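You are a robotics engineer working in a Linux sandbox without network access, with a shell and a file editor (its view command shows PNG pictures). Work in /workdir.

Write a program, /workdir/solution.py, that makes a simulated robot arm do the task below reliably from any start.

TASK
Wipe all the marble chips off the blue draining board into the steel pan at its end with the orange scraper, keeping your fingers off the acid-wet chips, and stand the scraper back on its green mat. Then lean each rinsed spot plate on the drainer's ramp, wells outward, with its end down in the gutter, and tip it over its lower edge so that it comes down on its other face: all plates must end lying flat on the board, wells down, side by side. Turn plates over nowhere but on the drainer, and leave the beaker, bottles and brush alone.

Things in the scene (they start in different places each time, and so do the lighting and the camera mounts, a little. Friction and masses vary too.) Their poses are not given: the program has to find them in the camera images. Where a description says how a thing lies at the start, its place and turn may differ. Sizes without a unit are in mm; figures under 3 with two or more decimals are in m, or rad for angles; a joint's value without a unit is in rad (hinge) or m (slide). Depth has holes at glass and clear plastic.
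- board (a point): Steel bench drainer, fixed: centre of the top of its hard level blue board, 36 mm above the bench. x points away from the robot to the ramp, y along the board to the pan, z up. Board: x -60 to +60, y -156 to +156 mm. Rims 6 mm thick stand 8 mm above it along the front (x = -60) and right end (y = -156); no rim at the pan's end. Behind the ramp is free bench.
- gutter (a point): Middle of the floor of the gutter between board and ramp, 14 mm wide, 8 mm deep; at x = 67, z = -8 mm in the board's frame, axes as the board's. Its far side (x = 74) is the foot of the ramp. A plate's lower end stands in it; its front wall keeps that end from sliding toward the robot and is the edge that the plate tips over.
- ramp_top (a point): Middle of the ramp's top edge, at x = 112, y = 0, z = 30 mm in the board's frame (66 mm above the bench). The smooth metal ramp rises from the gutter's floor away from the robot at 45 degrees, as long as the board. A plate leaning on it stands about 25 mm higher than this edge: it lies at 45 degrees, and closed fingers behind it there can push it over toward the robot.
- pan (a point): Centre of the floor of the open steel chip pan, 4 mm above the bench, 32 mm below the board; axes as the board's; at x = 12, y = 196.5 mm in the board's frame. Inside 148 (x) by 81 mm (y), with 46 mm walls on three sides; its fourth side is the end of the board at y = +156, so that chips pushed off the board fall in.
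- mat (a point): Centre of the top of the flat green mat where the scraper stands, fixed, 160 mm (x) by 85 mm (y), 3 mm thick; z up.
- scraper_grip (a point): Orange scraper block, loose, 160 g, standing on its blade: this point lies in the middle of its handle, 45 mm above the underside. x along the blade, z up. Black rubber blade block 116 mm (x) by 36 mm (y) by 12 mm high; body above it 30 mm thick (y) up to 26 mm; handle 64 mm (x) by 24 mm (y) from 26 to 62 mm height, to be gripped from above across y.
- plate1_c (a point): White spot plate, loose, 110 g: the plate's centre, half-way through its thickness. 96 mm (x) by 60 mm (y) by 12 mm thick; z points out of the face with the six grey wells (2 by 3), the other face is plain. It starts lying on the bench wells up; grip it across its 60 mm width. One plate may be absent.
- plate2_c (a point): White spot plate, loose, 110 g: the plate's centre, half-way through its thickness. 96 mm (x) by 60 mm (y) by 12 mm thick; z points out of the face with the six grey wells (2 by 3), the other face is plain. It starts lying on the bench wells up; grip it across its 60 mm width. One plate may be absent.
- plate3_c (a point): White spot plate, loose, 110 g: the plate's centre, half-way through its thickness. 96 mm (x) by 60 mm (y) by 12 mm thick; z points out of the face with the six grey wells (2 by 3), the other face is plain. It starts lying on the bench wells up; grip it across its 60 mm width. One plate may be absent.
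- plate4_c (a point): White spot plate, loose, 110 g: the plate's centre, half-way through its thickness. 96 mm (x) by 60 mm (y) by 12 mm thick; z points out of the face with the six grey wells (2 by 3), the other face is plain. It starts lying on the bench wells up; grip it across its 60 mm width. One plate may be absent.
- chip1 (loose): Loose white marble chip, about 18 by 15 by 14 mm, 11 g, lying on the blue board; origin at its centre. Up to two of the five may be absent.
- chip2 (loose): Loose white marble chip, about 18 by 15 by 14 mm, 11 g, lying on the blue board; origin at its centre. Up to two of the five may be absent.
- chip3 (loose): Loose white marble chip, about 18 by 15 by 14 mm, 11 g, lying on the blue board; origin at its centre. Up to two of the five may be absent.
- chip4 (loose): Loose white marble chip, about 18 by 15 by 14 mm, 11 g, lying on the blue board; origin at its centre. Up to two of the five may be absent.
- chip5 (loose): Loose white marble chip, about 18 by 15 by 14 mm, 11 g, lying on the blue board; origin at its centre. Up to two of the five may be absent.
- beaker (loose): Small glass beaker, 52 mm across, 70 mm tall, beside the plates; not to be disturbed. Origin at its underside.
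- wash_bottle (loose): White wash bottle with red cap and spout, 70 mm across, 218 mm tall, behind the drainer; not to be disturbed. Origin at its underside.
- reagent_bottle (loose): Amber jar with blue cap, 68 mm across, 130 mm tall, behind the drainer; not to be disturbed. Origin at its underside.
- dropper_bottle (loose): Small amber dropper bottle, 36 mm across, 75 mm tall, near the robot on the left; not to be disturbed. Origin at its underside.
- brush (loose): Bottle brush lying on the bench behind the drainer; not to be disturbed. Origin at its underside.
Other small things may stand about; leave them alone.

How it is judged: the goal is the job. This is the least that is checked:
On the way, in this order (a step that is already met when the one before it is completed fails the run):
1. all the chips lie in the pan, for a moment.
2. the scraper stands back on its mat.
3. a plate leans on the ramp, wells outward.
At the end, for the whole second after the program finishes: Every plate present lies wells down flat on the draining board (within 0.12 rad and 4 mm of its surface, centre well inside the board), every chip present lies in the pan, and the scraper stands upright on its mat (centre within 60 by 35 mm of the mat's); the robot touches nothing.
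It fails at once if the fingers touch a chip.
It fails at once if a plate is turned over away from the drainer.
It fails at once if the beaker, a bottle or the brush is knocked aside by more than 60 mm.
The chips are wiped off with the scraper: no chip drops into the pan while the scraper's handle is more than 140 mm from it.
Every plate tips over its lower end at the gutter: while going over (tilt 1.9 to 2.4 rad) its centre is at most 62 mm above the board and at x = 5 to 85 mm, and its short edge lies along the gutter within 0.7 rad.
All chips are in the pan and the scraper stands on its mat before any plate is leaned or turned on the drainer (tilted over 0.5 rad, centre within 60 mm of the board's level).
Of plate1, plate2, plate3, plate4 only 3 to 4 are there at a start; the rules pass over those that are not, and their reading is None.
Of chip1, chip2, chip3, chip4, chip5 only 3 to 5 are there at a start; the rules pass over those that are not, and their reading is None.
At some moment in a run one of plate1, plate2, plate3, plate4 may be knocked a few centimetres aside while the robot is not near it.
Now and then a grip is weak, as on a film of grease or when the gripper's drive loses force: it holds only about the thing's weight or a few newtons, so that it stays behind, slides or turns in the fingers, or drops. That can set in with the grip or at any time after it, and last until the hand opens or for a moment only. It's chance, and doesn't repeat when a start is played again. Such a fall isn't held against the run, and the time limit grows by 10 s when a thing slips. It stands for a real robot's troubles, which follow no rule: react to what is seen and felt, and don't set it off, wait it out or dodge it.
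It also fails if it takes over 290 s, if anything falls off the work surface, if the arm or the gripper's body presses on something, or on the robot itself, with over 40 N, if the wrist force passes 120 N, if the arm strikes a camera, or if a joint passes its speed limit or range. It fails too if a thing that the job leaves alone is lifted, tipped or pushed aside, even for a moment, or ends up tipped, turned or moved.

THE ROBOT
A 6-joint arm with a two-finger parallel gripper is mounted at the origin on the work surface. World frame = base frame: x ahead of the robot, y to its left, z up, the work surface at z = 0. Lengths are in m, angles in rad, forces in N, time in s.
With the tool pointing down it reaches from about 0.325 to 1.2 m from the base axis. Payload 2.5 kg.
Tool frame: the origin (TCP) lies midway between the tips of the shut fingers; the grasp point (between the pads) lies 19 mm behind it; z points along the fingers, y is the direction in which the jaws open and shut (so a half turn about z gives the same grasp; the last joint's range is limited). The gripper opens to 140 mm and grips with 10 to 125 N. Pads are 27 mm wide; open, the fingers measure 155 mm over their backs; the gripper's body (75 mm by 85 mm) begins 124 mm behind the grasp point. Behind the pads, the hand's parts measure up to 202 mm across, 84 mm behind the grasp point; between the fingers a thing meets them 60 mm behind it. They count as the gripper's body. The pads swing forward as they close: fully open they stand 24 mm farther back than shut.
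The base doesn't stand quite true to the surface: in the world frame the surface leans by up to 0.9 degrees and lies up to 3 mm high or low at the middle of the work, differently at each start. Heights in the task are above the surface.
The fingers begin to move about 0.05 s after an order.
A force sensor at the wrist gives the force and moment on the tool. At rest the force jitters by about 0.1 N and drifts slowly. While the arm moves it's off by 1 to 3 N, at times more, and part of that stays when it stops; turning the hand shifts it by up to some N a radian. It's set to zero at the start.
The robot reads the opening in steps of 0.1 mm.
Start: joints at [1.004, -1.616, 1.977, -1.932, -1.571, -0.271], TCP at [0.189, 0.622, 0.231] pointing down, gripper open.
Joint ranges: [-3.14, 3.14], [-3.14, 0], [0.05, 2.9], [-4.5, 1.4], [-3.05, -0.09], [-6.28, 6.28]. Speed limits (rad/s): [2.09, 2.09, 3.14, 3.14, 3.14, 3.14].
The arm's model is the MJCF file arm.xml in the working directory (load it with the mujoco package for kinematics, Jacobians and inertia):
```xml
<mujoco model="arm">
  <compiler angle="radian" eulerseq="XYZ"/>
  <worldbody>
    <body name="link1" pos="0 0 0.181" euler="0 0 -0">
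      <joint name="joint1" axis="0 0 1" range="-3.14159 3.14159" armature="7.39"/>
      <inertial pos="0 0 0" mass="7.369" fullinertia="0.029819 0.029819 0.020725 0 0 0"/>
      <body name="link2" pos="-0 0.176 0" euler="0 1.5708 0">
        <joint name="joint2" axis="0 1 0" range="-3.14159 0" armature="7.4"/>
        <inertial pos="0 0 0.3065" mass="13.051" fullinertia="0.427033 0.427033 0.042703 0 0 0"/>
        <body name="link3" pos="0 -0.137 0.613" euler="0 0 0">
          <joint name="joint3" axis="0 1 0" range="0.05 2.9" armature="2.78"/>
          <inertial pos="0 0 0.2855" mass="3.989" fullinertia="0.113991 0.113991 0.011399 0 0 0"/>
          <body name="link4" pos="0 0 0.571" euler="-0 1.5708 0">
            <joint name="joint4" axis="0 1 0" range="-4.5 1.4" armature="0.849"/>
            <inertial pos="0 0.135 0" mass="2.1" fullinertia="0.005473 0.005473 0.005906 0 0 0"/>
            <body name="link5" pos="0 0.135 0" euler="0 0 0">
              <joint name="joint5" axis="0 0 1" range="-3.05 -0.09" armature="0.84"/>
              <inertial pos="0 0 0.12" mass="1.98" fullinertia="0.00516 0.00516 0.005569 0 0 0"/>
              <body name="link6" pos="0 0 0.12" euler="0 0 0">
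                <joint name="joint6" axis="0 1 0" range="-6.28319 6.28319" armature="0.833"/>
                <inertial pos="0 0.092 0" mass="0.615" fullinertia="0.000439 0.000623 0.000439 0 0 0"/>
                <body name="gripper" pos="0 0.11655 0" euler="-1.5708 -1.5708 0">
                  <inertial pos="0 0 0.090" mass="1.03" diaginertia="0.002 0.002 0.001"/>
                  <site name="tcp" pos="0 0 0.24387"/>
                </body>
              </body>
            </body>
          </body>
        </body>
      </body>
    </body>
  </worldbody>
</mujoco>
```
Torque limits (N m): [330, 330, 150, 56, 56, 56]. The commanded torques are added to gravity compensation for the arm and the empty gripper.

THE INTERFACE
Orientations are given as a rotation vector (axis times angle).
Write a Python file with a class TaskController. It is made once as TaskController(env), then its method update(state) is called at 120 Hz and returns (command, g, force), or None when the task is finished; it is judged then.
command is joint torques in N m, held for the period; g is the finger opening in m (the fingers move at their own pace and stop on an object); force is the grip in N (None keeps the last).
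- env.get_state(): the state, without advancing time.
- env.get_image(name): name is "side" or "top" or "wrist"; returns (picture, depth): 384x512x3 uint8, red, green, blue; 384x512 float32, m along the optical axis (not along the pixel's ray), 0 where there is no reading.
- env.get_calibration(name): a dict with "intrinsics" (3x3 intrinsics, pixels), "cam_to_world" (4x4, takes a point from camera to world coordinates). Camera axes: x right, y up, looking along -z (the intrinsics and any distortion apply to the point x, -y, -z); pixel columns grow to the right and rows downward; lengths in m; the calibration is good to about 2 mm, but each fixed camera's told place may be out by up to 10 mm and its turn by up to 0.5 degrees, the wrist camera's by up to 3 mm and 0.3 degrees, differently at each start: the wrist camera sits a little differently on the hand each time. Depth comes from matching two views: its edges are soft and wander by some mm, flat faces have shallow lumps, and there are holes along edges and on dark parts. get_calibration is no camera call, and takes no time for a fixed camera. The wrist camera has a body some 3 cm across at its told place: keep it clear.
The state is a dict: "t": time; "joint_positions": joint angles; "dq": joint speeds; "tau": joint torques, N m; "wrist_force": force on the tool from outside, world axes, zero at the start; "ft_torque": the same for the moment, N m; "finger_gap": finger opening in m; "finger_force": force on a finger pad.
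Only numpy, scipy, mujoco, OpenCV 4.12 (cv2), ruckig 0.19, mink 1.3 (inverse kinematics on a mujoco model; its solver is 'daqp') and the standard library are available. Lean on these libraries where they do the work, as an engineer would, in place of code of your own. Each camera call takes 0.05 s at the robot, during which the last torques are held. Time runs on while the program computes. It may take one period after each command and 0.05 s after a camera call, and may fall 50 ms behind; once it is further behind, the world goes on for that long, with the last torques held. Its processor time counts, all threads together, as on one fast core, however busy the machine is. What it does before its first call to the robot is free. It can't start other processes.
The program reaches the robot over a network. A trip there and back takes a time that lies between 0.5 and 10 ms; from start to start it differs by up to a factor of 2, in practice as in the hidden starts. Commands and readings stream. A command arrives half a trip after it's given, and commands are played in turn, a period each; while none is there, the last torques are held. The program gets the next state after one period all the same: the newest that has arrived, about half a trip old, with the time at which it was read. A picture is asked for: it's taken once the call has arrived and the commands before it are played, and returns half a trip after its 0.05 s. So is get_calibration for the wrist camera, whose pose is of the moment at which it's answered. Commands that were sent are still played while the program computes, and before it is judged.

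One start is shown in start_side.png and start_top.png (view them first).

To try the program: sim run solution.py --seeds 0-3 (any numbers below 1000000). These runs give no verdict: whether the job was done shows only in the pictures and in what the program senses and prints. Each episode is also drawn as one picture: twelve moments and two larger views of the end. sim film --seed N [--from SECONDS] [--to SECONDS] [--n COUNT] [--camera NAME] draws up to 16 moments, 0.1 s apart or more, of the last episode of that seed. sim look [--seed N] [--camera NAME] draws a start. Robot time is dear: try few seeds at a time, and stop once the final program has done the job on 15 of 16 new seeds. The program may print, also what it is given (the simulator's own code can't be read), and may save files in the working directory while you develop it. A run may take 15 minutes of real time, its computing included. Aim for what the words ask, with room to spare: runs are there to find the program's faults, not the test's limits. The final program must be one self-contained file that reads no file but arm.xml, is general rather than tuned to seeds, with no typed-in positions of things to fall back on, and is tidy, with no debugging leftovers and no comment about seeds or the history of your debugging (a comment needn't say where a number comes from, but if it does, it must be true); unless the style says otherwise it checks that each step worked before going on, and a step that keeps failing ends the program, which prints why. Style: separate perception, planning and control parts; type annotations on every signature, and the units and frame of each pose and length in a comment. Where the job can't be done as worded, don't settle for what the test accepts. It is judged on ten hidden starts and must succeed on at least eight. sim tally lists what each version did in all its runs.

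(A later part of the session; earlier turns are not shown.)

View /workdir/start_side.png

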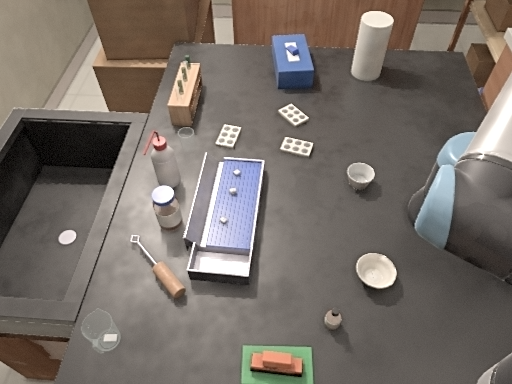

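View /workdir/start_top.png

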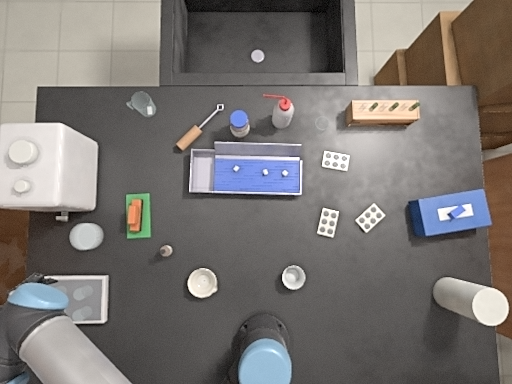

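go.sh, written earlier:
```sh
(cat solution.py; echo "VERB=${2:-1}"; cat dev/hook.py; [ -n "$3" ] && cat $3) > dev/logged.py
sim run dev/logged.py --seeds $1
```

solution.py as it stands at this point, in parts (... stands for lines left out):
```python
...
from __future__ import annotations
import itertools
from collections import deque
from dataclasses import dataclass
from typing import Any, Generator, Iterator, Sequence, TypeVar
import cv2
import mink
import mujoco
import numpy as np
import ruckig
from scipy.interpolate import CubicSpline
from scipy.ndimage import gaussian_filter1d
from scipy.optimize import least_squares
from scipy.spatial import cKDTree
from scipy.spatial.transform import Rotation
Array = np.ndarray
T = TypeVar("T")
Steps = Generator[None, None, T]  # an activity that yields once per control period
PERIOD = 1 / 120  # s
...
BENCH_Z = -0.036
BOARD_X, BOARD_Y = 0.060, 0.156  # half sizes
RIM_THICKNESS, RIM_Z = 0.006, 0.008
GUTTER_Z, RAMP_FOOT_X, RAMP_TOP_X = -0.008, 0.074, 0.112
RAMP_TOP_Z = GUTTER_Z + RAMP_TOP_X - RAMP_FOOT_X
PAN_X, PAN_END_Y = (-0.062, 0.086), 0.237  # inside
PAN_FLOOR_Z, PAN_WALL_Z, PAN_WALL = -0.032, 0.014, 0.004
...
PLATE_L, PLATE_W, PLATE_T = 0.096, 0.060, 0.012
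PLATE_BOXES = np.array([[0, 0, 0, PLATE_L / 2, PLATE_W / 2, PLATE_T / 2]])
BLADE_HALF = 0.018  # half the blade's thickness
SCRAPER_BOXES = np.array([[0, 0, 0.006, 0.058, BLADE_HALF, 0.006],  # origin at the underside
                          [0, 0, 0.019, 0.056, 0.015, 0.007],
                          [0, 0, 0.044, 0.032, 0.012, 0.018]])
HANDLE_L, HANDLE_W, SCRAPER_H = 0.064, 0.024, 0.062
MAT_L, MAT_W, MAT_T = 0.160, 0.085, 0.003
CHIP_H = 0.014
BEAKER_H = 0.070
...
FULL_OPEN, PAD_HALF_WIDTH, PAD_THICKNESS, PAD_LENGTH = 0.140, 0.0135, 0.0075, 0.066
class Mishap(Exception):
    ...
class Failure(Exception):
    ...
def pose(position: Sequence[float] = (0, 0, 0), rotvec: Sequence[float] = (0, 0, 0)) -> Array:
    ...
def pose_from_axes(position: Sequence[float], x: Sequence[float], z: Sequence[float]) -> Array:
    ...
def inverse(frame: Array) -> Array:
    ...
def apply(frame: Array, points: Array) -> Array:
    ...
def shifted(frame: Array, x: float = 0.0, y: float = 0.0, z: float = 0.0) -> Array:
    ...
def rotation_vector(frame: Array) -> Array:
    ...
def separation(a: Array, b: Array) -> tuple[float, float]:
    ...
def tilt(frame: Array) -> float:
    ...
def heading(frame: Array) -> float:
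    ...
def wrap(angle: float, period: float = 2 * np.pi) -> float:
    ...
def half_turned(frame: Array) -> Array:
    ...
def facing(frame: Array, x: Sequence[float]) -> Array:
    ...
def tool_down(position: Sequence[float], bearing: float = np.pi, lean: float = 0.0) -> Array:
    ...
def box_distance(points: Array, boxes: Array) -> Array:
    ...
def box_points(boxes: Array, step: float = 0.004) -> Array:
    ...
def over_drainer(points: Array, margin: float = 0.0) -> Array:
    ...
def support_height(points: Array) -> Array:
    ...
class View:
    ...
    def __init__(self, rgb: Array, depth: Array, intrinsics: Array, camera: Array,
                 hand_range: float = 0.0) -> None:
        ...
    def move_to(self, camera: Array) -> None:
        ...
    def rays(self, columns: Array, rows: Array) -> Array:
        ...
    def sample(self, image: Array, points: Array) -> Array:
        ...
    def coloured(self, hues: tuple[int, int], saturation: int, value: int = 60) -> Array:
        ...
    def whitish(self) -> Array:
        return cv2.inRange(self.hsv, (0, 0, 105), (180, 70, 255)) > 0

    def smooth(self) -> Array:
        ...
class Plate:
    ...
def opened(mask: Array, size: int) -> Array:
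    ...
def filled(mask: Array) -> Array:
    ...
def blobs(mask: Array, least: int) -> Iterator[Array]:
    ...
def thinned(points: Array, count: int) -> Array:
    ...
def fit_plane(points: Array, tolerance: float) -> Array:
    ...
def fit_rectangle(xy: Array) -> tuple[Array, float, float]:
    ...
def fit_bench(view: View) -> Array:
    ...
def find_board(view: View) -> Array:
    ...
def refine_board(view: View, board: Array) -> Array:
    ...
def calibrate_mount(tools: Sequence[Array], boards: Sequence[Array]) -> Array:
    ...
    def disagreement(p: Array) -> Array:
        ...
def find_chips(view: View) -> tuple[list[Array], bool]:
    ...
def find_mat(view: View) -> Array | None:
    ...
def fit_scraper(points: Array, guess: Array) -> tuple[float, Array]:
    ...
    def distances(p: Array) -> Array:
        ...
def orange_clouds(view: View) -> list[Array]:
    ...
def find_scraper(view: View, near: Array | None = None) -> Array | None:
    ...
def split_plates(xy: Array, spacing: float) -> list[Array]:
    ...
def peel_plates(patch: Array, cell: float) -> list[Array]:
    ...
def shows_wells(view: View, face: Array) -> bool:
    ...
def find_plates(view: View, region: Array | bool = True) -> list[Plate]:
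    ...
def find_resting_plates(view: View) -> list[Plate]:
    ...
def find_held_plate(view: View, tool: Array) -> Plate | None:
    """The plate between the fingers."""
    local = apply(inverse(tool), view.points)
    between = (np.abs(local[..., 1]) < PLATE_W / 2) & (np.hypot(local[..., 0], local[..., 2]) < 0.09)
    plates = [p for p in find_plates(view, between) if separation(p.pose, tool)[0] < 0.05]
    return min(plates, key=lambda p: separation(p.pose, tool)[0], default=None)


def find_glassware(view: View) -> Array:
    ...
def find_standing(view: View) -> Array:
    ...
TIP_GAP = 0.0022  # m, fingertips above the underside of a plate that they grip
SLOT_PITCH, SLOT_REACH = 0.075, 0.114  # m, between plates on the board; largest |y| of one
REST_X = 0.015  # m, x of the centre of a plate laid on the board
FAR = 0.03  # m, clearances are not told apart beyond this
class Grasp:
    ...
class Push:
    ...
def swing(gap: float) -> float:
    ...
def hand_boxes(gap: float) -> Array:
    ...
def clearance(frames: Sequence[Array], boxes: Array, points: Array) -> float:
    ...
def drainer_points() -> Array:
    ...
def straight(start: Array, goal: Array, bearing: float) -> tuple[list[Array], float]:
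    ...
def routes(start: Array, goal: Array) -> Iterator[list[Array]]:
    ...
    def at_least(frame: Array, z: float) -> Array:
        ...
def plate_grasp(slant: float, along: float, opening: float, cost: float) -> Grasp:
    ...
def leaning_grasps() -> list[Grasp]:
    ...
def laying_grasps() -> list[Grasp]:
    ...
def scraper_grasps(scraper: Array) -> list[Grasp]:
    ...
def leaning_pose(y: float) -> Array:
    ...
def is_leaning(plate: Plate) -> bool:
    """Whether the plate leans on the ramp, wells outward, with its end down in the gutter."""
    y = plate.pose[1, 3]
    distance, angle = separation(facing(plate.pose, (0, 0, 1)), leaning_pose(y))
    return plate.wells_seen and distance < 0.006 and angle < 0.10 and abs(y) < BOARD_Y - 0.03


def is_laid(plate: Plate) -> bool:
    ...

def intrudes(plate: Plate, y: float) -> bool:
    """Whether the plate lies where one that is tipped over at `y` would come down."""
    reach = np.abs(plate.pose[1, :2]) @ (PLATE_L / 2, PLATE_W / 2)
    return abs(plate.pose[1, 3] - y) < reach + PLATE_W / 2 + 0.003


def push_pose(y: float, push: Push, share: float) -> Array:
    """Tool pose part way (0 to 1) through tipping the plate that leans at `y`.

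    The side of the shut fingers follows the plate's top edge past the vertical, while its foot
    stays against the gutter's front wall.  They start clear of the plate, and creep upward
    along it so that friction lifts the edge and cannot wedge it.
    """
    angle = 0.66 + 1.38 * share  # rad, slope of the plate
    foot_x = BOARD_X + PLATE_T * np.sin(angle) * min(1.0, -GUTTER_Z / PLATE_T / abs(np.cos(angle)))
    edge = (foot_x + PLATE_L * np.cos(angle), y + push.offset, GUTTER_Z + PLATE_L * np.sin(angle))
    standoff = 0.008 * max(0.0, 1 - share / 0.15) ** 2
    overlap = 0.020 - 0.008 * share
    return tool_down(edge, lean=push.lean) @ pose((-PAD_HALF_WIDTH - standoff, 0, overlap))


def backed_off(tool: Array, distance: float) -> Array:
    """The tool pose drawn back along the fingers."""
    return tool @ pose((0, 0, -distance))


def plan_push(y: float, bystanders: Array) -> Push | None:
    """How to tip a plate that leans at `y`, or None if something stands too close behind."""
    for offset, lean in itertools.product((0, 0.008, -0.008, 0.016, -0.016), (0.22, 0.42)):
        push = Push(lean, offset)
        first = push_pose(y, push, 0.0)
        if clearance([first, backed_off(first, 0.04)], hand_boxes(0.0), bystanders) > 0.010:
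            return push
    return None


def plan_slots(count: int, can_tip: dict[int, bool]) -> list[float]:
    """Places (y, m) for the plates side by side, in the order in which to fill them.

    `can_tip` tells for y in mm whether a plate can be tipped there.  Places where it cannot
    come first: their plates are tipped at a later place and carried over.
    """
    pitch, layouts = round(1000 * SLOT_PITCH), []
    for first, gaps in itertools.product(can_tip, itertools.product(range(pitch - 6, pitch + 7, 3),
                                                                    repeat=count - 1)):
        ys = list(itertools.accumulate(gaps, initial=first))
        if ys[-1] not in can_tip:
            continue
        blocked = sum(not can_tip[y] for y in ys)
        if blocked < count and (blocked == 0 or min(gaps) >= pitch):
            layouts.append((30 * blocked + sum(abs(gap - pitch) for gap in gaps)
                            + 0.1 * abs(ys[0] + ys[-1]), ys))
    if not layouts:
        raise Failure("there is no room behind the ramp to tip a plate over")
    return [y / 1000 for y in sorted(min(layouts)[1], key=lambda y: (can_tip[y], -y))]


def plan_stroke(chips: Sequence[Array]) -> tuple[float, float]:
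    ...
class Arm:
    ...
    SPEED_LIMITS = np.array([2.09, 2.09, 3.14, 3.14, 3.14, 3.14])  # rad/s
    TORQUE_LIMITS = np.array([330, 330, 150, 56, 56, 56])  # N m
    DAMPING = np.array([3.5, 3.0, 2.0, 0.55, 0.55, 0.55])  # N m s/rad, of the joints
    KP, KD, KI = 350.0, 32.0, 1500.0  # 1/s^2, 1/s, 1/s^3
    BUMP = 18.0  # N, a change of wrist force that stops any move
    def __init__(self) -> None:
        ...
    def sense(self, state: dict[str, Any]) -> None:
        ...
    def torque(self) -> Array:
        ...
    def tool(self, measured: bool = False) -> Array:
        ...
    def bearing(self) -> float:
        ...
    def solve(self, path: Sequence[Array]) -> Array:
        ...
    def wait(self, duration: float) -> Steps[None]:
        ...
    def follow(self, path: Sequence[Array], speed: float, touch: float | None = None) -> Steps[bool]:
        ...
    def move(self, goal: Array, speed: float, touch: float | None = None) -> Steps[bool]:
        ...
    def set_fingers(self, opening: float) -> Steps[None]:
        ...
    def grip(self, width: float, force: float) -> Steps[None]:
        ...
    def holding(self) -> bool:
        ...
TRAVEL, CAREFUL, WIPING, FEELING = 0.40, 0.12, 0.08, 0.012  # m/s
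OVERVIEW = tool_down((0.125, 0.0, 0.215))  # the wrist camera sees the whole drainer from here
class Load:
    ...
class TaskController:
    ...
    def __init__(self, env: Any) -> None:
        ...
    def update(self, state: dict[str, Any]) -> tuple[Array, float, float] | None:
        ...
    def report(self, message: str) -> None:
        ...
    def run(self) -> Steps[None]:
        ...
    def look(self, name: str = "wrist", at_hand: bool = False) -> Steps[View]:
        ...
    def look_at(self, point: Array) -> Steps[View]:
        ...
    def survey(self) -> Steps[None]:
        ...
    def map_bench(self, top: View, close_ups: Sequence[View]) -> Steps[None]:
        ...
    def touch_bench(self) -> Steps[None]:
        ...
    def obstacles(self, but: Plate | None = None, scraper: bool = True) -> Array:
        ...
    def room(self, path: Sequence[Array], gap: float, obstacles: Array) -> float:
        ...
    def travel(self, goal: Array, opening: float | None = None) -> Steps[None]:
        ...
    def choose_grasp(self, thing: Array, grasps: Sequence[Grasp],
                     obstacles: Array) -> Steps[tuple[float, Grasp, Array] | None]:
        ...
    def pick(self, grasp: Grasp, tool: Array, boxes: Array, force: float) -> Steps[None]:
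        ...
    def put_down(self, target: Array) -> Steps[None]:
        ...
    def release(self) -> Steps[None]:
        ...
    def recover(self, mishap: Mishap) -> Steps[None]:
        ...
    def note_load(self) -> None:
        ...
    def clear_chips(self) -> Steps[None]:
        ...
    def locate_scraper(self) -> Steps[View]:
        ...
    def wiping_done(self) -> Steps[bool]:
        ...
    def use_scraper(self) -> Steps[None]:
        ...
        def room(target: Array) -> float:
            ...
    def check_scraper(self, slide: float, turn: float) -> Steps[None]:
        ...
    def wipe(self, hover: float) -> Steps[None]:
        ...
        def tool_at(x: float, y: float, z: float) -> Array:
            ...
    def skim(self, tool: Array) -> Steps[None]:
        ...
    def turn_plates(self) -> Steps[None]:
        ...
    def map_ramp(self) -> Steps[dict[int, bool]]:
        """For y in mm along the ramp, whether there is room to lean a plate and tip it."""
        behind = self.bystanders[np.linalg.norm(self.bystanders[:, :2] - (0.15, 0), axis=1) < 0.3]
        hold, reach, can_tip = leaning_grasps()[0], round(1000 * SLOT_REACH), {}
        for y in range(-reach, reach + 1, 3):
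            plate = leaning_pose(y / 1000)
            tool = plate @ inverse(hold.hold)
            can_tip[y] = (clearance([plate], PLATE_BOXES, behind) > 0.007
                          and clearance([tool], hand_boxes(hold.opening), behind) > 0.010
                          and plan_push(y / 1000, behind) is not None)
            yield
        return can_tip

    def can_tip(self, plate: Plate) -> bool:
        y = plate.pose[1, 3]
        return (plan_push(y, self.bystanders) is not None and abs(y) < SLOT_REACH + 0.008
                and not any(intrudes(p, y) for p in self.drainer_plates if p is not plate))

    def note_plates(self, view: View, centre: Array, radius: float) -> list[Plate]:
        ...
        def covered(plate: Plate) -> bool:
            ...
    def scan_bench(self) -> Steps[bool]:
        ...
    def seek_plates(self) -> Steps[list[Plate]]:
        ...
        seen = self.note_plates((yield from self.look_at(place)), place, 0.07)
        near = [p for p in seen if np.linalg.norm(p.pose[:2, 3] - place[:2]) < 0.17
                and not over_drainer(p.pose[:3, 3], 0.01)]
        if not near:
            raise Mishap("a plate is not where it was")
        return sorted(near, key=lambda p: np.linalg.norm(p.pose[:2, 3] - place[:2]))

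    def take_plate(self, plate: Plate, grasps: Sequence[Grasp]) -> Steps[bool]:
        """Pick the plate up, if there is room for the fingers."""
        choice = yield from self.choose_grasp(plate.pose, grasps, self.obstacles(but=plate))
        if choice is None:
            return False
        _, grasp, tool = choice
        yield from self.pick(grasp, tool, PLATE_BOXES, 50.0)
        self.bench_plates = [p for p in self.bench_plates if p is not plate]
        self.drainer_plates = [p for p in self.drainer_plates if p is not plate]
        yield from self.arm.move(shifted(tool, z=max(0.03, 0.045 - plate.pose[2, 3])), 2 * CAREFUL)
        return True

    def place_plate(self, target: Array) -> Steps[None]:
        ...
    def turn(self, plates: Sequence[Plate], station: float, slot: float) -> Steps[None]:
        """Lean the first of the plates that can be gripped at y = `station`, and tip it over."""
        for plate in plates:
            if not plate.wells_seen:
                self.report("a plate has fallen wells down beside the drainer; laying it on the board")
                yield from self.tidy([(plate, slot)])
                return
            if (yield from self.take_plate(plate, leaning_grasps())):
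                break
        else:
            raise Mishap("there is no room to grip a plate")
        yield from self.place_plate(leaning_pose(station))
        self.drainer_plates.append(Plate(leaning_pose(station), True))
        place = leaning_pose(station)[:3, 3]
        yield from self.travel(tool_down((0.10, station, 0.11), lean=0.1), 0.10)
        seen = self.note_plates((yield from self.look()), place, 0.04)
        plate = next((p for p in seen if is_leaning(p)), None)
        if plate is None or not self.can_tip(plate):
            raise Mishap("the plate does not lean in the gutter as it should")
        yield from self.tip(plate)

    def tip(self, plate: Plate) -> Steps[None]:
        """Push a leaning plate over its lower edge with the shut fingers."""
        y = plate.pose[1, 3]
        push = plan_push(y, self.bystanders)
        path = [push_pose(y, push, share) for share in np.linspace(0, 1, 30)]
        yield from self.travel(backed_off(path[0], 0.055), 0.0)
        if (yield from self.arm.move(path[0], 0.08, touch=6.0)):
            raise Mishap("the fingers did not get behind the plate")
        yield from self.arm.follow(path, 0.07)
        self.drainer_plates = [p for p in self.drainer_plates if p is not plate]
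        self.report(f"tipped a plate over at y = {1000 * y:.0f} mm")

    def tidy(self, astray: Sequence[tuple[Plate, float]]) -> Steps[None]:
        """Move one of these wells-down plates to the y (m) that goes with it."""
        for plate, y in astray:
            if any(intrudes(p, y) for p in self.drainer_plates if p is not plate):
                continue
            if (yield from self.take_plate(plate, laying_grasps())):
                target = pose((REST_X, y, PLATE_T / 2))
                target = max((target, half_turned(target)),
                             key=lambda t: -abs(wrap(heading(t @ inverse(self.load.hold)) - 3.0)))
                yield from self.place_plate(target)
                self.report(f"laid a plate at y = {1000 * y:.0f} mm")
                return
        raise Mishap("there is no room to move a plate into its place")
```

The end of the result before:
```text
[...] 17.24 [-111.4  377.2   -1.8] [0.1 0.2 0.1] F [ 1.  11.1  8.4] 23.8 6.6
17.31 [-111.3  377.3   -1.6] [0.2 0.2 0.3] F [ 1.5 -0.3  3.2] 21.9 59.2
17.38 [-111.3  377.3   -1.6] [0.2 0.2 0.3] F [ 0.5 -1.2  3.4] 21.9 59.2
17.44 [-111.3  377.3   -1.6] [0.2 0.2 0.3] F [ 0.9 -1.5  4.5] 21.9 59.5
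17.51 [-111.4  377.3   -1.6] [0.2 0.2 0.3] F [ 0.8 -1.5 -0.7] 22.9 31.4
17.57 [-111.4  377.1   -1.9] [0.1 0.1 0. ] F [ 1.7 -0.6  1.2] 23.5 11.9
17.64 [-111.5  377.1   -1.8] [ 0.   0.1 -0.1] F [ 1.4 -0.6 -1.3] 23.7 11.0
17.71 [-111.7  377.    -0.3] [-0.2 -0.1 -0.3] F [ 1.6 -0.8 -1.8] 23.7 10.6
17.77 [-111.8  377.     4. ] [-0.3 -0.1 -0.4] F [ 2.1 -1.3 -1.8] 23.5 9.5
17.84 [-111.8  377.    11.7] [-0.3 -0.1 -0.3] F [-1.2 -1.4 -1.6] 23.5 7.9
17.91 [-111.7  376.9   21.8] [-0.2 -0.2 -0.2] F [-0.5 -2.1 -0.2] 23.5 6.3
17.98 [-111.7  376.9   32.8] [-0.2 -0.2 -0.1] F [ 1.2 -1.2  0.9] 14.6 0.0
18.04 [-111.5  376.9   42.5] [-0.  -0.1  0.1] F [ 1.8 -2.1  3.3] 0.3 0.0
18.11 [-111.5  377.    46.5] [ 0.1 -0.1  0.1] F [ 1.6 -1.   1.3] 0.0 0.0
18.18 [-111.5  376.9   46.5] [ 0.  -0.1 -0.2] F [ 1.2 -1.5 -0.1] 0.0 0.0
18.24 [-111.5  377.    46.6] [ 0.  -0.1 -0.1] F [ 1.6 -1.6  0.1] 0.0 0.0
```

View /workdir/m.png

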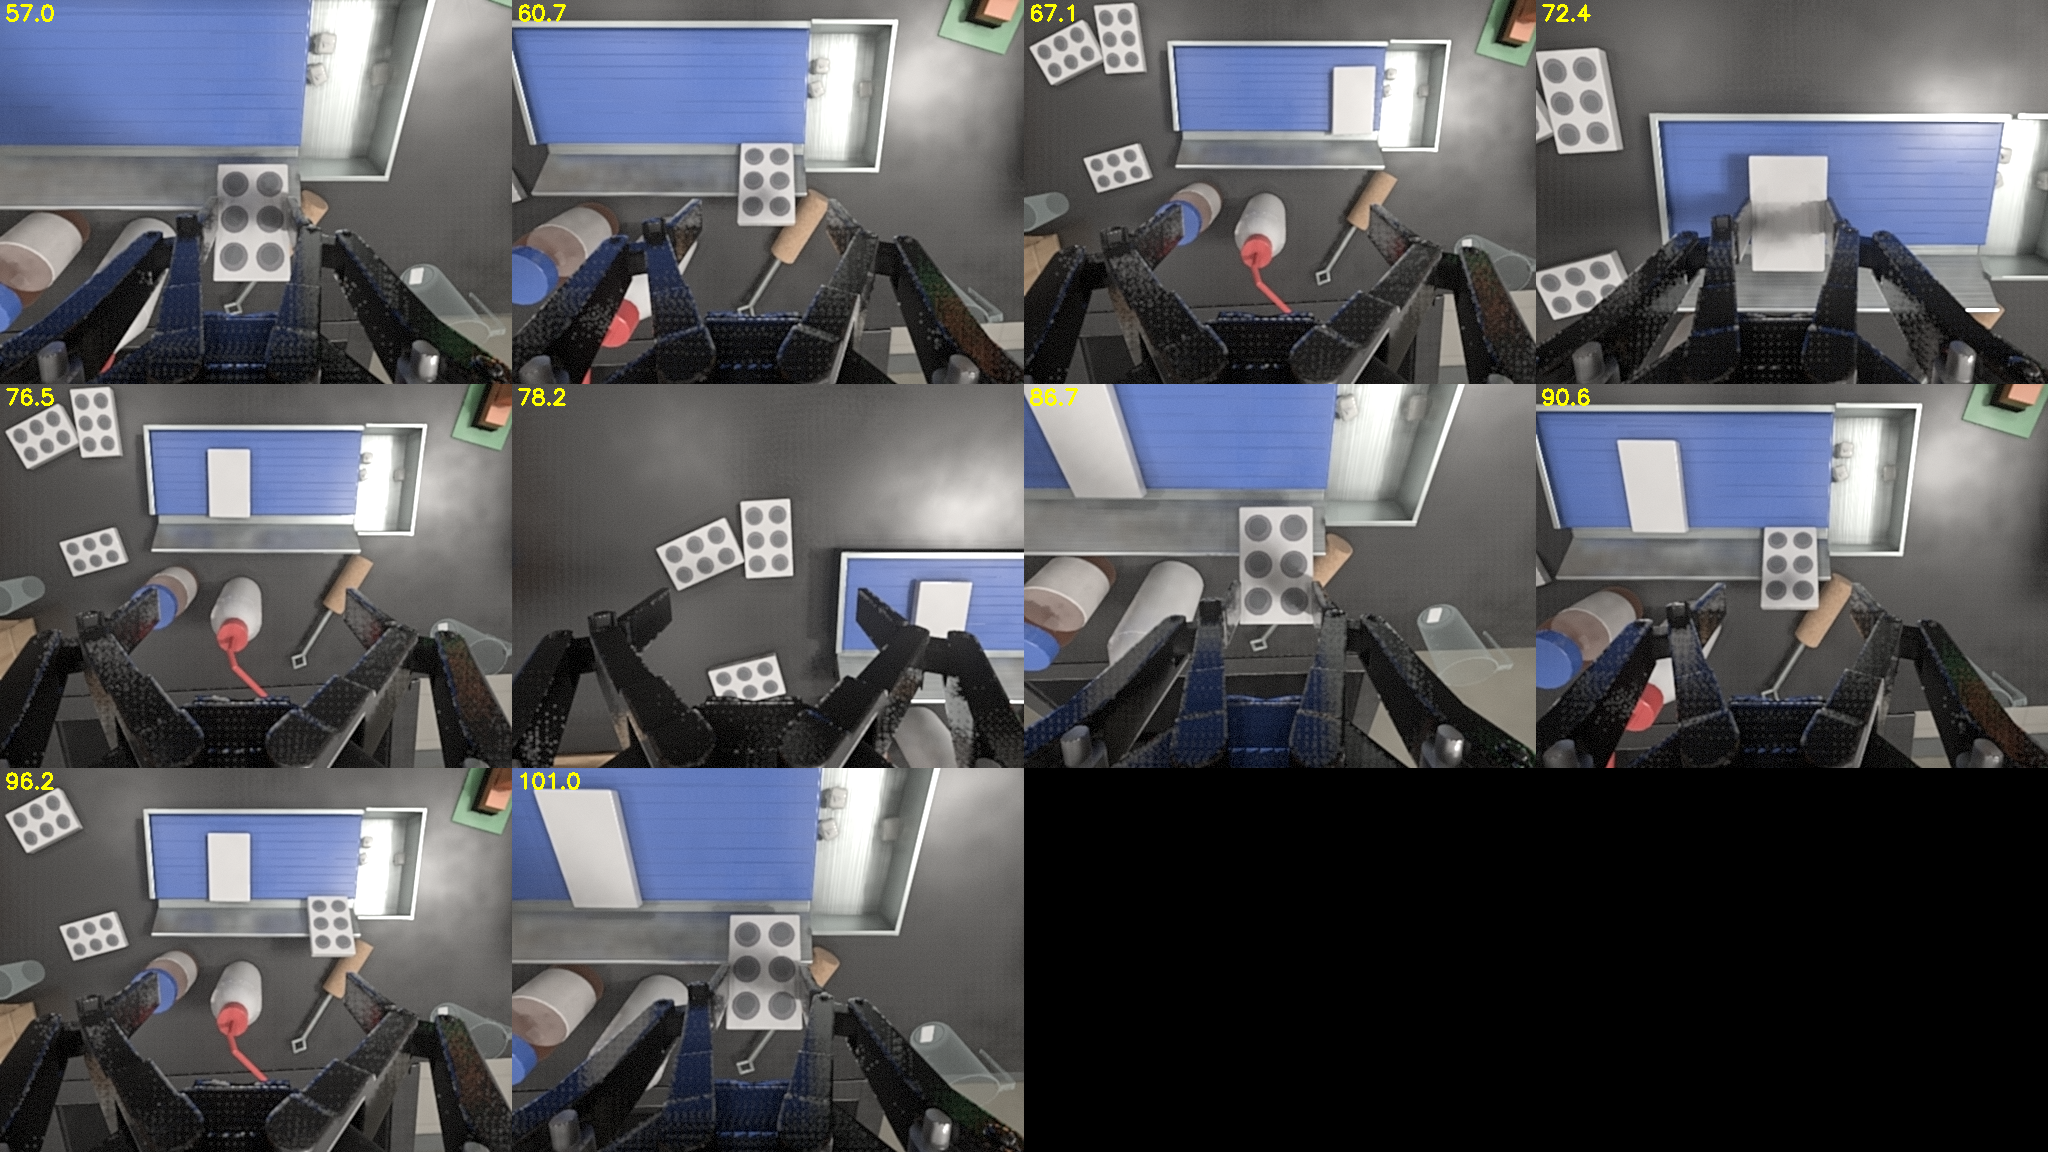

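```bash
cd /workdir; python - <<'E'
exec(open('dev/ed.py').read())
rep("(0, 0, 105), (180, 70, 255)","(0, 0, 70), (180, 70, 255)")
rep('''    between = (np.abs(local[..., 1]) < PLATE_W / 2) & (np.hypot(local[..., 0], local[..., 2]) < 0.09)
''','''    between = ((np.abs(local[..., 1]) < PLATE_W / 2 - 0.001)
               & (np.hypot(local[..., 0], local[..., 2]) < 0.09))
''')
between("def push_pose","def backed_off",'''def top_edge(plate: Array) -> Array:
    """Middle of the rear top edge of a leaning plate."""
    return apply(facing(plate, (0, 0, 1)), np.array([PLATE_L / 2, 0, -PLATE_T / 2]))


def push_path(edge: Array, push: Push) -> list[Array]:
    """Tool poses with which the side of the shut fingers takes a plate's top edge over.

    The arc is centred on the gutter's front edge.  The fingers creep upward along the plate
    while it is low, so that their friction lifts it and cannot wedge it into the gutter.
    """
    radius, first = np.hypot(edge[0] - BOARD_X, edge[2]), np.arctan2(edge[2], edge[0] - BOARD_X)
    path = []
    for angle in np.linspace(first, 1.92, 30):  # rad, of the top edge about the gutter's
        contact = (BOARD_X + radius * np.cos(angle), edge[1] + push.offset, radius * np.sin(angle))
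        overlap = np.interp(angle, (first, first + 0.5, 1.25, 1.75), (0.024, 0.016, 0.016, 0.022))
        path.append(tool_down(contact, lean=push.lean) @ pose((-PAD_HALF_WIDTH - 0.002, 0, overlap)))
    return path


def behind(tool: Array) -> Array:
    """Where the fingers come down before they close in on the start of a push."""
    return tool @ pose((-0.003, 0, 0))


''')
between("def plan_push","def plan_slots",'''def plan_push(edge: Array, bystanders: Array) -> Push | None:
    """How to tip the plate with this top edge, or None if something stands too close behind."""
    for offset, lean in itertools.product((0, 0.008, -0.008, 0.016, -0.016), (0.06, 0.22)):
        push = Push(lean, offset)
        start = behind(push_path(edge, push)[0])
        if clearance([start, backed_off(start, 0.05)], hand_boxes(0.0), bystanders) > 0.010:
            return push
    return None


''')
rep('''        behind = self.bystanders[np.linalg.norm(self.bystanders[:, :2] - (0.15, 0), axis=1) < 0.3]
        hold, reach, can_tip = leaning_grasps()[0], round(1000 * SLOT_REACH), {}
        for y in range(-reach, reach + 1, 3):
            plate = leaning_pose(y / 1000)
            tool = plate @ inverse(hold.hold)
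            can_tip[y] = (clearance([plate], PLATE_BOXES, behind) > 0.007
                          and clearance([tool], hand_boxes(hold.opening), behind) > 0.010
                          and plan_push(y / 1000, behind) is not None)
            yield
        return can_tip
''','''        near = self.bystanders[np.linalg.norm(self.bystanders[:, :2] - (0.15, 0), axis=1) < 0.3]
        grasp, reach, room = leaning_grasps()[0], round(1000 * SLOT_REACH), {}
        for y in range(-reach, reach + 1, 3):
            plate = leaning_pose(y / 1000)
            tool = plate @ inverse(grasp.hold)
            room[y] = (clearance([plate], PLATE_BOXES, near) > 0.008
                       and clearance([tool], hand_boxes(grasp.opening), near) > 0.010
                       and plan_push(top_edge(plate), near, 0.013) is not None)
            yield
        return room
''')
rep("def plan_push(edge: Array, bystanders: Array)","def plan_push(edge: Array, bystanders: Array, margin: float = 0.008)")
rep('''"""How to tip the plate with this top edge, or None if something stands too close behind."""''','''"""How to tip the plate with this top edge, or None if things come within `margin` (m)."""''')
rep("bystanders) > 0.010:\n            return push","bystanders) > margin:\n            return push")
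rep("return (plan_push(y, self.bystanders) is not None and abs(y) < SLOT_REACH + 0.008\n","return (plan_push(top_edge(plate.pose), self.bystanders) is not None\n                and abs(y) < SLOT_REACH + 0.008\n")
between("        y = plate.pose[1, 3]\n        push = plan_push","        self.drainer_plates = [p for p in self.drainer_plates if p is not plate]\n        self.report(f\"tipped",'''        edge = top_edge(plate.pose)
        path = push_path(edge, plan_push(edge, self.bystanders))
        yield from self.travel(backed_off(behind(path[0]), 0.06), 0.0)
        if (yield from self.arm.move(behind(path[0]), 0.08, touch=6.0)):
            raise Mishap("the fingers did not get behind the plate")
        yield from self.arm.move(path[0], CAREFUL)
        yield from self.arm.follow(path, 0.06)
''')
rep('tipped a plate over at y = {1000 * y:.0f}','tipped a plate over at y = {1000 * edge[1]:.0f}')
between("    def take_plate","        yield from self.pick(grasp, tool, PLATE_BOXES",'''    def take_plate(self, plates: Sequence[Plate], grasps: Sequence[Grasp]) -> Steps[bool]:
        """Pick up one of the plates: the first with ample room for the fingers, else the best."""
        choices = []
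        for plate in plates:
            choice = yield from self.choose_grasp(plate.pose, grasps, self.obstacles(but=plate))
            if choice is not None:
                choices.append((*choice, plate))
                if choice[0] > 0.007:
                    break
        if not choices:
            return False
        _, grasp, tool, plate = max(choices, key=lambda choice: choice[0])
''')
between('        """Lean the first of the plates that','        yield from self.place_plate(leaning_pose(station))','''        """Lean one of the plates at y = `station` (m) and tip it over; `slot` is its final y."""
        if not plates[0].wells_seen:
            self.report("a plate has fallen wells down beside the drainer; laying it on the board")
            yield from self.tidy([(plates[0], slot)])
            return
        if not (yield from self.take_plate([p for p in plates if p.wells_seen], leaning_grasps())):
            self.report("a plate is hemmed in; moving it to the board for a better grip")
            yield from self.tidy([(plates[0], station)])
            return
''')
rep("self.take_plate(plate, laying_grasps())","self.take_plate([plate], laying_grasps())")
rep('"""Move one of these wells-down plates to the y (m) that goes with it."""','"""Lay one of these plates on the board, the same way up, at the y (m) that goes with it."""')
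# plan the push start without building the whole arc
rep('''def push_path(edge: Array, push: Push) -> list[Array]:''','''def push_path(edge: Array, push: Push, count: int = 30) -> list[Array]:''')
rep("np.linspace(first, 1.92, 30)","np.linspace(first, 1.92, count)")
rep("start = behind(push_path(edge, push)[0])","start = behind(push_path(edge, push, 1)[0])")
save()
E
time bash dev/go.sh 0,13,35,36
```

```text
seed 0: ran (104.5 s, 0.66 s of it while the program computed)
  peaks (forces smoothed over 0.04 s; joint_speed as a share of its limit): {'wrist_N': 13.99, 'joint_speed': 0.6}
  printed:
    id 41804
    touch dz -2.9 board [544.5, 183.5, 39.9, 0.5, -6.3]
      12.4 s  found 5 chips and 3 plates
      13.7 s     pick [-160.9, 295.3, -2.7, 179.1, -172.5] open 0.046 cost 0.0000
      23.0 s     skim [2.1, -135.0, 0.5, 0.0, 0.0]
      30.1 s     hold shift [0.0, 0.0, 0.0, 0.0, -0.0]
      32.5 s     release off target [0.0, 0.0, -0.5, 0.0, -0.0]
      36.4 s  the chips are in the pan and the scraper is on its mat
    ............................................................................. [0.075, 0.0, -0.075]
      39.4 s     seen [([-30.3, -464.5, -30.6, 0.1, 166.1], True), ([78.5, -618.2, -30.6, 0.1, 18.9], True)]
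      39.4 s     pick [71.5, -620.5, -31.5, 154.7, -161.1] open 0.076 cost 0.0000
      46.3 s     hold shift [0.0, -0.0, 0.0, 0.0, -0.0]
      48.2 s     release off target [-0.3, 0.1, -0.4, 0.0, -0.0]
      50.2 s     seen [([99.5, 74.0, 27.4, 40.2, 179.6], True)]
      55.6 s  tipped a plate over at y = 74 mm
      56.9 s     seen [([29.2, 73.5, 5.6, 0.2, -179.9], False), ([95.8, -291.8, -30.0, 0.2, -111.4], True)]
      56.9 s     pick [29.2, 73.5, -1.4, 179.8, -179.9] open 0.067 cost 0.0000
      61.6 s     hold shift [0.0, 0.0, 0.0, 0.0, -0.0]
      63.5 s     release off target [0.1, -0.0, 0.2, 0.0, 0.0]
      64.4 s  laid a plate at y = 75 mm
      65.7 s     seen [([16.1, 74.3, 5.6, 0.1, 1.3], False), ([96.1, -292.3, -30.0, 0.1, 70.0], True)]
      67.4 s     seen [([95.6, -293.4, -30.6, 0.2, -110.9], True)]
      67.4 s     pick [93.0, -300.3, -31.5, 154.7, -110.9] open 0.076 cost 0.0000
      73.9 s     hold shift [0.0, -0.0, 0.0, 0.0, -0.0]
      75.7 s     release off target [0.4, -0.0, 0.4, 0.0, -0.0]
      77.7 s     seen [([15.9, 73.5, 5.1, 0.1, 179.2], False), ([99.5, 0.1, 27.8, 39.9, -179.7], True)]
      83.1 s  tipped a plate over at y = 0 mm
      84.4 s     seen [([15.7, 74.6, 5.6, 0.1, -179.2], False), ([26.5, -1.0, 5.6, 0.1, -179.8], False)]
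      86.4 s     seen [([-96.8, -460.6, -30.5, 0.0, 166.9], True)]
      86.5 s     pick [-103.9, -458.9, -31.4, 154.8, 166.9] open 0.076 cost 0.0000
      92.3 s     hold shift [0.0, -0.0, 0.0, 0.0, -0.0]
      94.1 s     release off target [0.7, -0.0, 0.8, 0.0, 0.0]
      96.1 s     seen [([16.2, 74.2, 5.0, 0.1, 0.6], False), ([27.1, -0.5, 5.0, 0.1, 179.2], False), ([98.9, -75.5, 27.6, 40.0, -179.8], True)]
     101.5 s  tipped a plate over at y = -75 mm
     102.8 s     seen [([15.4, 73.1, 5.6, 0.1, 0.4], False), ([27.5, -75.2, 5.6, 0.1, 178.1], False), ([26.0, -0.9, 5.6, 0.1, 0.5], False)]
     103.0 s  3 plates lie wells down on the board
     103.0 s  done
seed 13: ran (38.66 s, 1.23 s of it while the program computed)
  peaks (forces smoothed over 0.04 s; joint_speed as a share of its limit): {'wrist_N': 9.57, 'joint_speed': 0.6}
  printed:
    id 16095
    touch dz -0.7 board [562.4, 91.2, 36.0, 0.6, -3.2]
      12.5 s  found 3 chips and 5 plates
      13.9 s     pick [-111.6, 377.2, -2.0, 179.5, 170.7] open 0.046 cost 0.0000
      22.8 s     skim [2.1, -124.5, 1.5, 0.0, 0.0]
      29.9 s     hold shift [0.0, 0.0, 0.0, 0.0, -0.0]
      32.2 s     release off target [0.2, 0.1, 0.4, 0.0, -0.0]
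      36.1 s  the chips are in the pan and the scraper is on its mat
      37.4 s  giving up: there is no room behind the ramp to tip a plate over
seed 35: ran (117.9 s, 1.21 s of it while the program computed)
  peaks (forces smoothed over 0.04 s; joint_speed as a share of its limit): {'wrist_N': 15.19, 'joint_speed': 0.6}
  printed:
    id 11367
    touch dz 1.6 board [579.1, 26.4, 36.5, 0.4, 6.4]
      12.4 s  found 4 chips and 3 plates
      13.8 s     pick [-92.0, 395.8, -2.4, 180.0, -176.4] open 0.046 cost 0.0000
      22.7 s     skim [2.1, -91.0, 0.9, 0.0, 0.0]
      29.1 s     hold shift [0.0, 0.0, 0.0, 0.0, -0.0]
      31.5 s     release off target [0.1, 0.0, -0.1, 0.0, 0.0]
      35.4 s  the chips are in the pan and the scraper is on its mat
    XXXXXXXXXXXXXXXXXXXXXXXXXXXXXXXXXXXXXXXXX.................................... [-0.066, 0.084, 0.009]
      38.2 s     seen [([-208.6, -238.0, -30.0, 0.0, 100.3], True), ([-31.9, -274.7, -30.0, 0.2, -149.4], True)]
      38.3 s     pick [-209.9, -230.7, -31.0, 154.8, 100.3] open 0.076 cost 0.0000
      47.1 s     hold shift [0.0, 0.0, 0.0, 0.0, -0.0]
      48.8 s     release off target [0.8, -0.0, 0.9, 0.0, -0.0]
      50.8 s     seen [([99.9, 84.1, 28.5, 40.2, 179.7], True)]
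      56.2 s  tipped a plate over at y = 84 mm
      57.5 s     seen [([28.1, 83.9, 5.8, 0.1, -179.9], False), ([-29.9, -275.2, -29.9, 0.1, -149.3], True)]
      57.5 s     pick [28.1, 83.9, -1.2, 179.9, -179.9] open 0.067 cost 0.0000
      62.7 s     hold shift [0.0, -0.0, 0.0, 0.0, -0.0]
      64.6 s     release off target [0.1, -0.0, 0.4, 0.0, 0.0]
      65.5 s  laid a plate at y = -66 mm
      66.8 s     seen [([15.7, -67.4, 5.8, 0.1, 179.2], False), ([-30.8, -275.8, -29.9, 0.0, -149.9], True)]
      68.5 s     seen [([15.3, -67.3, 5.6, 0.1, 179.1], False), ([-98.9, -450.2, -30.0, 0.1, -100.1], True), ([-31.5, -275.5, -30.0, 0.2, 30.4], True)]
      68.5 s     pick [-25.2, -271.8, -31.0, 154.8, 30.4] open 0.076 cost 0.0000
      75.6 s     hold shift [0.0, 0.0, 0.0, 0.0, 0.0]
      77.4 s     release off target [0.8, -0.0, 0.8, 0.0, 0.0]
      79.4 s     seen [([16.2, -66.4, 5.7, 0.3, 179.9], False), ([99.4, 84.6, 28.1, 40.2, -179.1], True)]
      84.8 s  tipped a plate over at y = 85 mm
      86.1 s     seen [([15.4, -66.9, 5.8, 0.0, -0.1], False), ([28.1, 83.8, 5.8, 0.3, -179.7], False)]
      86.1 s     pick [28.1, 83.9, -1.2, 179.7, -179.7] open 0.067 cost 0.0000
      90.8 s     hold shift [0.0, -0.0, 0.0, 0.0, -0.0]
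      92.6 s     release off target [-0.0, 0.0, 0.4, 0.0, 0.0]
      93.5 s  laid a plate at y = 84 mm
      94.9 s     seen [([16.8, -66.6, 5.8, 0.1, 179.1], False), ([15.7, 83.6, 5.8, 0.2, 179.6], False)]
      97.0 s     seen [([-100.0, -450.1, -30.0, 0.0, -98.7], True)]
      97.0 s     pick [-101.1, -457.4, -31.0, 154.8, -98.7] open 0.076 cost 0.0000
     105.8 s     hold shift [-0.0, -0.0, 0.0, 0.0, 0.0]
     107.6 s     release off target [1.0, -0.0, 1.0, 0.0, 0.0]
     109.5 s     seen [([99.7, 9.2, 28.7, 40.2, -0.0], True), ([15.9, -66.0, 5.6, 0.1, 179.7], False), ([15.5, 83.1, 5.7, 0.2, -0.3], False)]
     114.9 s  tipped a plate over at y = 9 mm
     116.2 s     seen [([15.4, -67.2, 5.8, 0.2, 179.7], False), ([15.8, 82.9, 5.8, 0.3, 179.4], False), ([27.3, 8.9, 5.8, 0.1, 1.0], False)]
     116.4 s  3 plates lie wells down on the board
     116.4 s  done
seed 36: ran (156.32 s, 0.88 s of it while the program computed)
  peaks (forces smoothed over 0.04 s; joint_speed as a share of its limit): {'wrist_N': 14.61, 'joint_speed': 0.6}
  printed:
    id 55287
    touch dz 2.4 board [505.4, 77.7, 37.8, 0.6, -1.2]
      12.1 s  found 5 chips and 4 plates
      13.6 s     pick [-76.4, 409.1, -1.9, 179.8, -167.9] open 0.046 cost 0.0000
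      23.1 s     skim [2.0, -162.4, 9.3, 0.0, -0.0]
      26.7 s     skim [2.0, -135.0, 1.3, 0.0, 0.0]
      33.7 s     hold shift [0.0, 0.0, 0.0, 0.0, -0.0]
      36.0 s     release off target [0.0, 0.1, 0.4, 0.0, 0.0]
      40.8 s  the chips are in the pan and the scraper is on its mat
    ............................................................................. [0.111, 0.036, -0.039, -0.114]
      43.5 s     seen [([-6.1, -331.3, -29.6, 0.1, -127.2], True), ([3.7, -499.0, -29.6, 0.1, 112.5], True)]
      43.5 s     pick [0.9, -492.3, -30.5, 154.7, 112.4] open 0.076 cost 0.0000
      50.2 s     hold shift [0.0, 0.0, 0.0, 0.0, 0.0]
      52.0 s     release off target [1.0, -0.0, 1.1, 0.0, 0.0]
      54.0 s     seen [([99.8, 110.9, 28.8, 40.1, 0.7], True), ([172.7, -184.0, -29.8, 0.1, -100.5], True)]
      59.3 s  tipped a plate over at y = 111 mm
      60.7 s     seen [([28.3, 110.8, 6.0, 0.2, -179.6], False), ([-4.2, -331.5, -29.8, 0.0, 53.3], True), ([133.4, -374.2, -29.9, 0.1, -101.6], True), ([167.3, -230.0, -29.9, 0.2, 78.7], True)]
      60.7 s     pick [28.2, 110.8, -1.0, 179.8, -179.6] open 0.067 cost 0.0000
      65.4 s     hold shift [0.0, 0.0, 0.0, 0.0, 0.0]
      67.3 s     release off target [0.1, 0.0, 0.5, 0.0, 0.0]
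      68.2 s  laid a plate at y = 111 mm
      69.6 s     seen [([16.3, 110.3, 6.0, 0.1, 179.5], False), ([-5.0, -332.0, -29.9, 0.1, -127.9], True), ([134.0, -373.8, -29.8, 0.0, -100.7], True), ([167.4, -230.4, -29.8, 0.2, 80.4], True)]
      71.3 s     seen [([-5.6, -331.2, -29.6, 0.1, -126.9], True), ([133.5, -374.2, -29.7, 0.1, 78.7], True)]
      71.3 s     pick [-10.0, -337.1, -30.5, 154.9, -126.8] open 0.076 cost 0.0000
      77.2 s     hold shift [0.0, -0.0, 0.0, 0.0, -0.0]
      78.9 s     release off target [1.2, -0.0, 1.3, 0.0, -0.0]
      80.9 s     seen [([15.7, 111.0, 6.1, 0.0, 179.3], False), ([100.2, 35.5, 29.2, 40.1, -179.9], True), ([167.7, -230.3, -29.8, 0.2, -100.3], True)]
      86.3 s  tipped a plate over at y = 36 mm
      87.5 s     seen [([16.0, 110.7, 6.0, 0.1, -0.5], False), ([29.6, 35.4, 6.0, 0.2, 179.8], False), ([133.4, -374.2, -29.8, 0.1, -101.6], True), ([166.9, -230.1, -29.9, 0.4, 80.9], True)]
      87.6 s     pick [29.6, 35.4, -1.0, 179.8, 179.8] open 0.067 cost 0.0000
      92.3 s     hold shift [0.0, -0.0, 0.0, 0.0, 0.0]
      94.2 s     release off target [0.0, -0.0, 0.6, 0.0, 0.0]
      95.1 s  laid a plate at y = 36 mm
      96.4 s     seen [([15.8, 110.2, 6.0, 0.1, 178.0], False), ([15.4, 35.3, 6.0, 0.1, -179.4], False), ([133.8, -374.4, -29.9, 0.2, 79.4], True), ([167.8, -230.4, -29.9, 0.1, 79.0], True)]
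      98.2 s     seen [([133.0, -374.3, -29.6, 0.0, -101.9], True), ([168.0, -230.5, -29.7, 0.1, -101.3], True)]
      98.4 s     pick [166.6, -237.7, -30.6, 154.7, -101.3] open 0.076 cost 0.0000
     105.5 s     hold shift [0.7, -0.3, -5.6, 0.1, -0.9]
     107.2 s     release off target [1.0, -0.0, 1.1, 0.0, -0.0]
     109.2 s     seen [([15.6, 110.9, 6.2, 0.1, 179.3], False), ([15.2, 35.2, 6.2, 0.0, 179.6], False), ([100.2, -40.6, 29.3, 40.3, 179.7], True)]
     114.6 s  tipped a plate over at y = -41 mm
     115.9 s     seen [([15.7, 110.4, 6.1, 0.1, 178.3], False), ([14.6, 34.5, 6.0, 0.1, -0.6], False), ([28.7, -39.7, 6.0, 0.2, 178.8], False), ([133.6, -373.7, -29.9, 0.3, -102.6], True)]
     116.0 s     pick [28.7, -39.7, -1.0, 179.8, 178.8] open 0.067 cost 0.0000
     120.6 s     hold shift [0.0, -0.0, 0.0, 0.0, 0.0]
     122.5 s     release off target [0.1, 0.0, 0.6, 0.0, 0.0]
     123.4 s  laid a plate at y = -39 mm
     124.7 s     seen [([15.7, 110.1, 6.0, 0.1, 178.2], False), ([14.6, -40.2, 6.0, 0.1, -178.3], False), ([14.8, 34.9, 6.0, 0.1, 0.1], False), ([133.1, -373.9, -29.9, 0.2, -101.5], True)]
     126.5 s     seen [([132.8, -374.0, -29.6, 0.2, -101.9], True)]
     126.7 s     pick [128.6, -394.2, -30.5, 154.8, 78.1] open 0.076 cost 0.0070
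     135.4 s     hold shift [-2.2, -0.9, -0.3, 0.2, -0.2]
     137.1 s     release off target [1.0, -0.1, 1.0, 0.0, 0.0]
     139.1 s     seen [([15.7, 110.9, 6.1, 0.1, -179.7], False), ([14.0, 34.9, 6.2, 0.1, 179.2], False), ([15.0, -40.0, 6.2, 0.1, 179.7], False), ([99.9, -114.4, 29.2, 40.2, -179.8], True)]
     144.4 s  tipped a plate over at y = -114 mm
     145.8 s     seen [([15.9, 110.3, 6.0, 0.1, 179.6], False), ([28.5, -113.4, 6.0, 0.1, -179.8], False), ([14.6, 34.4, 6.1, 0.2, 179.4], False), ([14.8, -40.3, 5.9, 0.2, -178.6], False)]
     145.9 s     pick [28.5, -113.4, -1.0, 179.9, -179.8] open 0.067 cost 0.0000
     150.6 s     hold shift [0.0, -0.0, 0.0, 0.0, 0.0]
     152.6 s     release off target [0.1, -0.0, 0.5, 0.0, 0.0]
     153.5 s  laid a plate at y = -114 mm
     154.9 s     seen [([16.3, 110.2, 6.0, 0.1, 180.0], False), ([14.7, -115.2, 6.0, 0.1, 178.7], False), ([15.4, 34.9, 6.0, 0.0, 179.8], False), ([14.4, -40.8, 6.0, 0.1, 2.4], False)]
     154.9 s  4 plates lie wells down on the board
     154.9 s  done
seed 0 drawn, picture: /workdir/pics/film_16_0.png
seed 13 drawn, picture: /workdir/pics/film_16_13.png
seed 35 drawn, picture: /workdir/pics/film_16_35.png
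seed 36 drawn, picture: /workdir/pics/film_16_36.png
4 run

real	5m43.468s
user	0m0.096s
sys	0m0.050s
```

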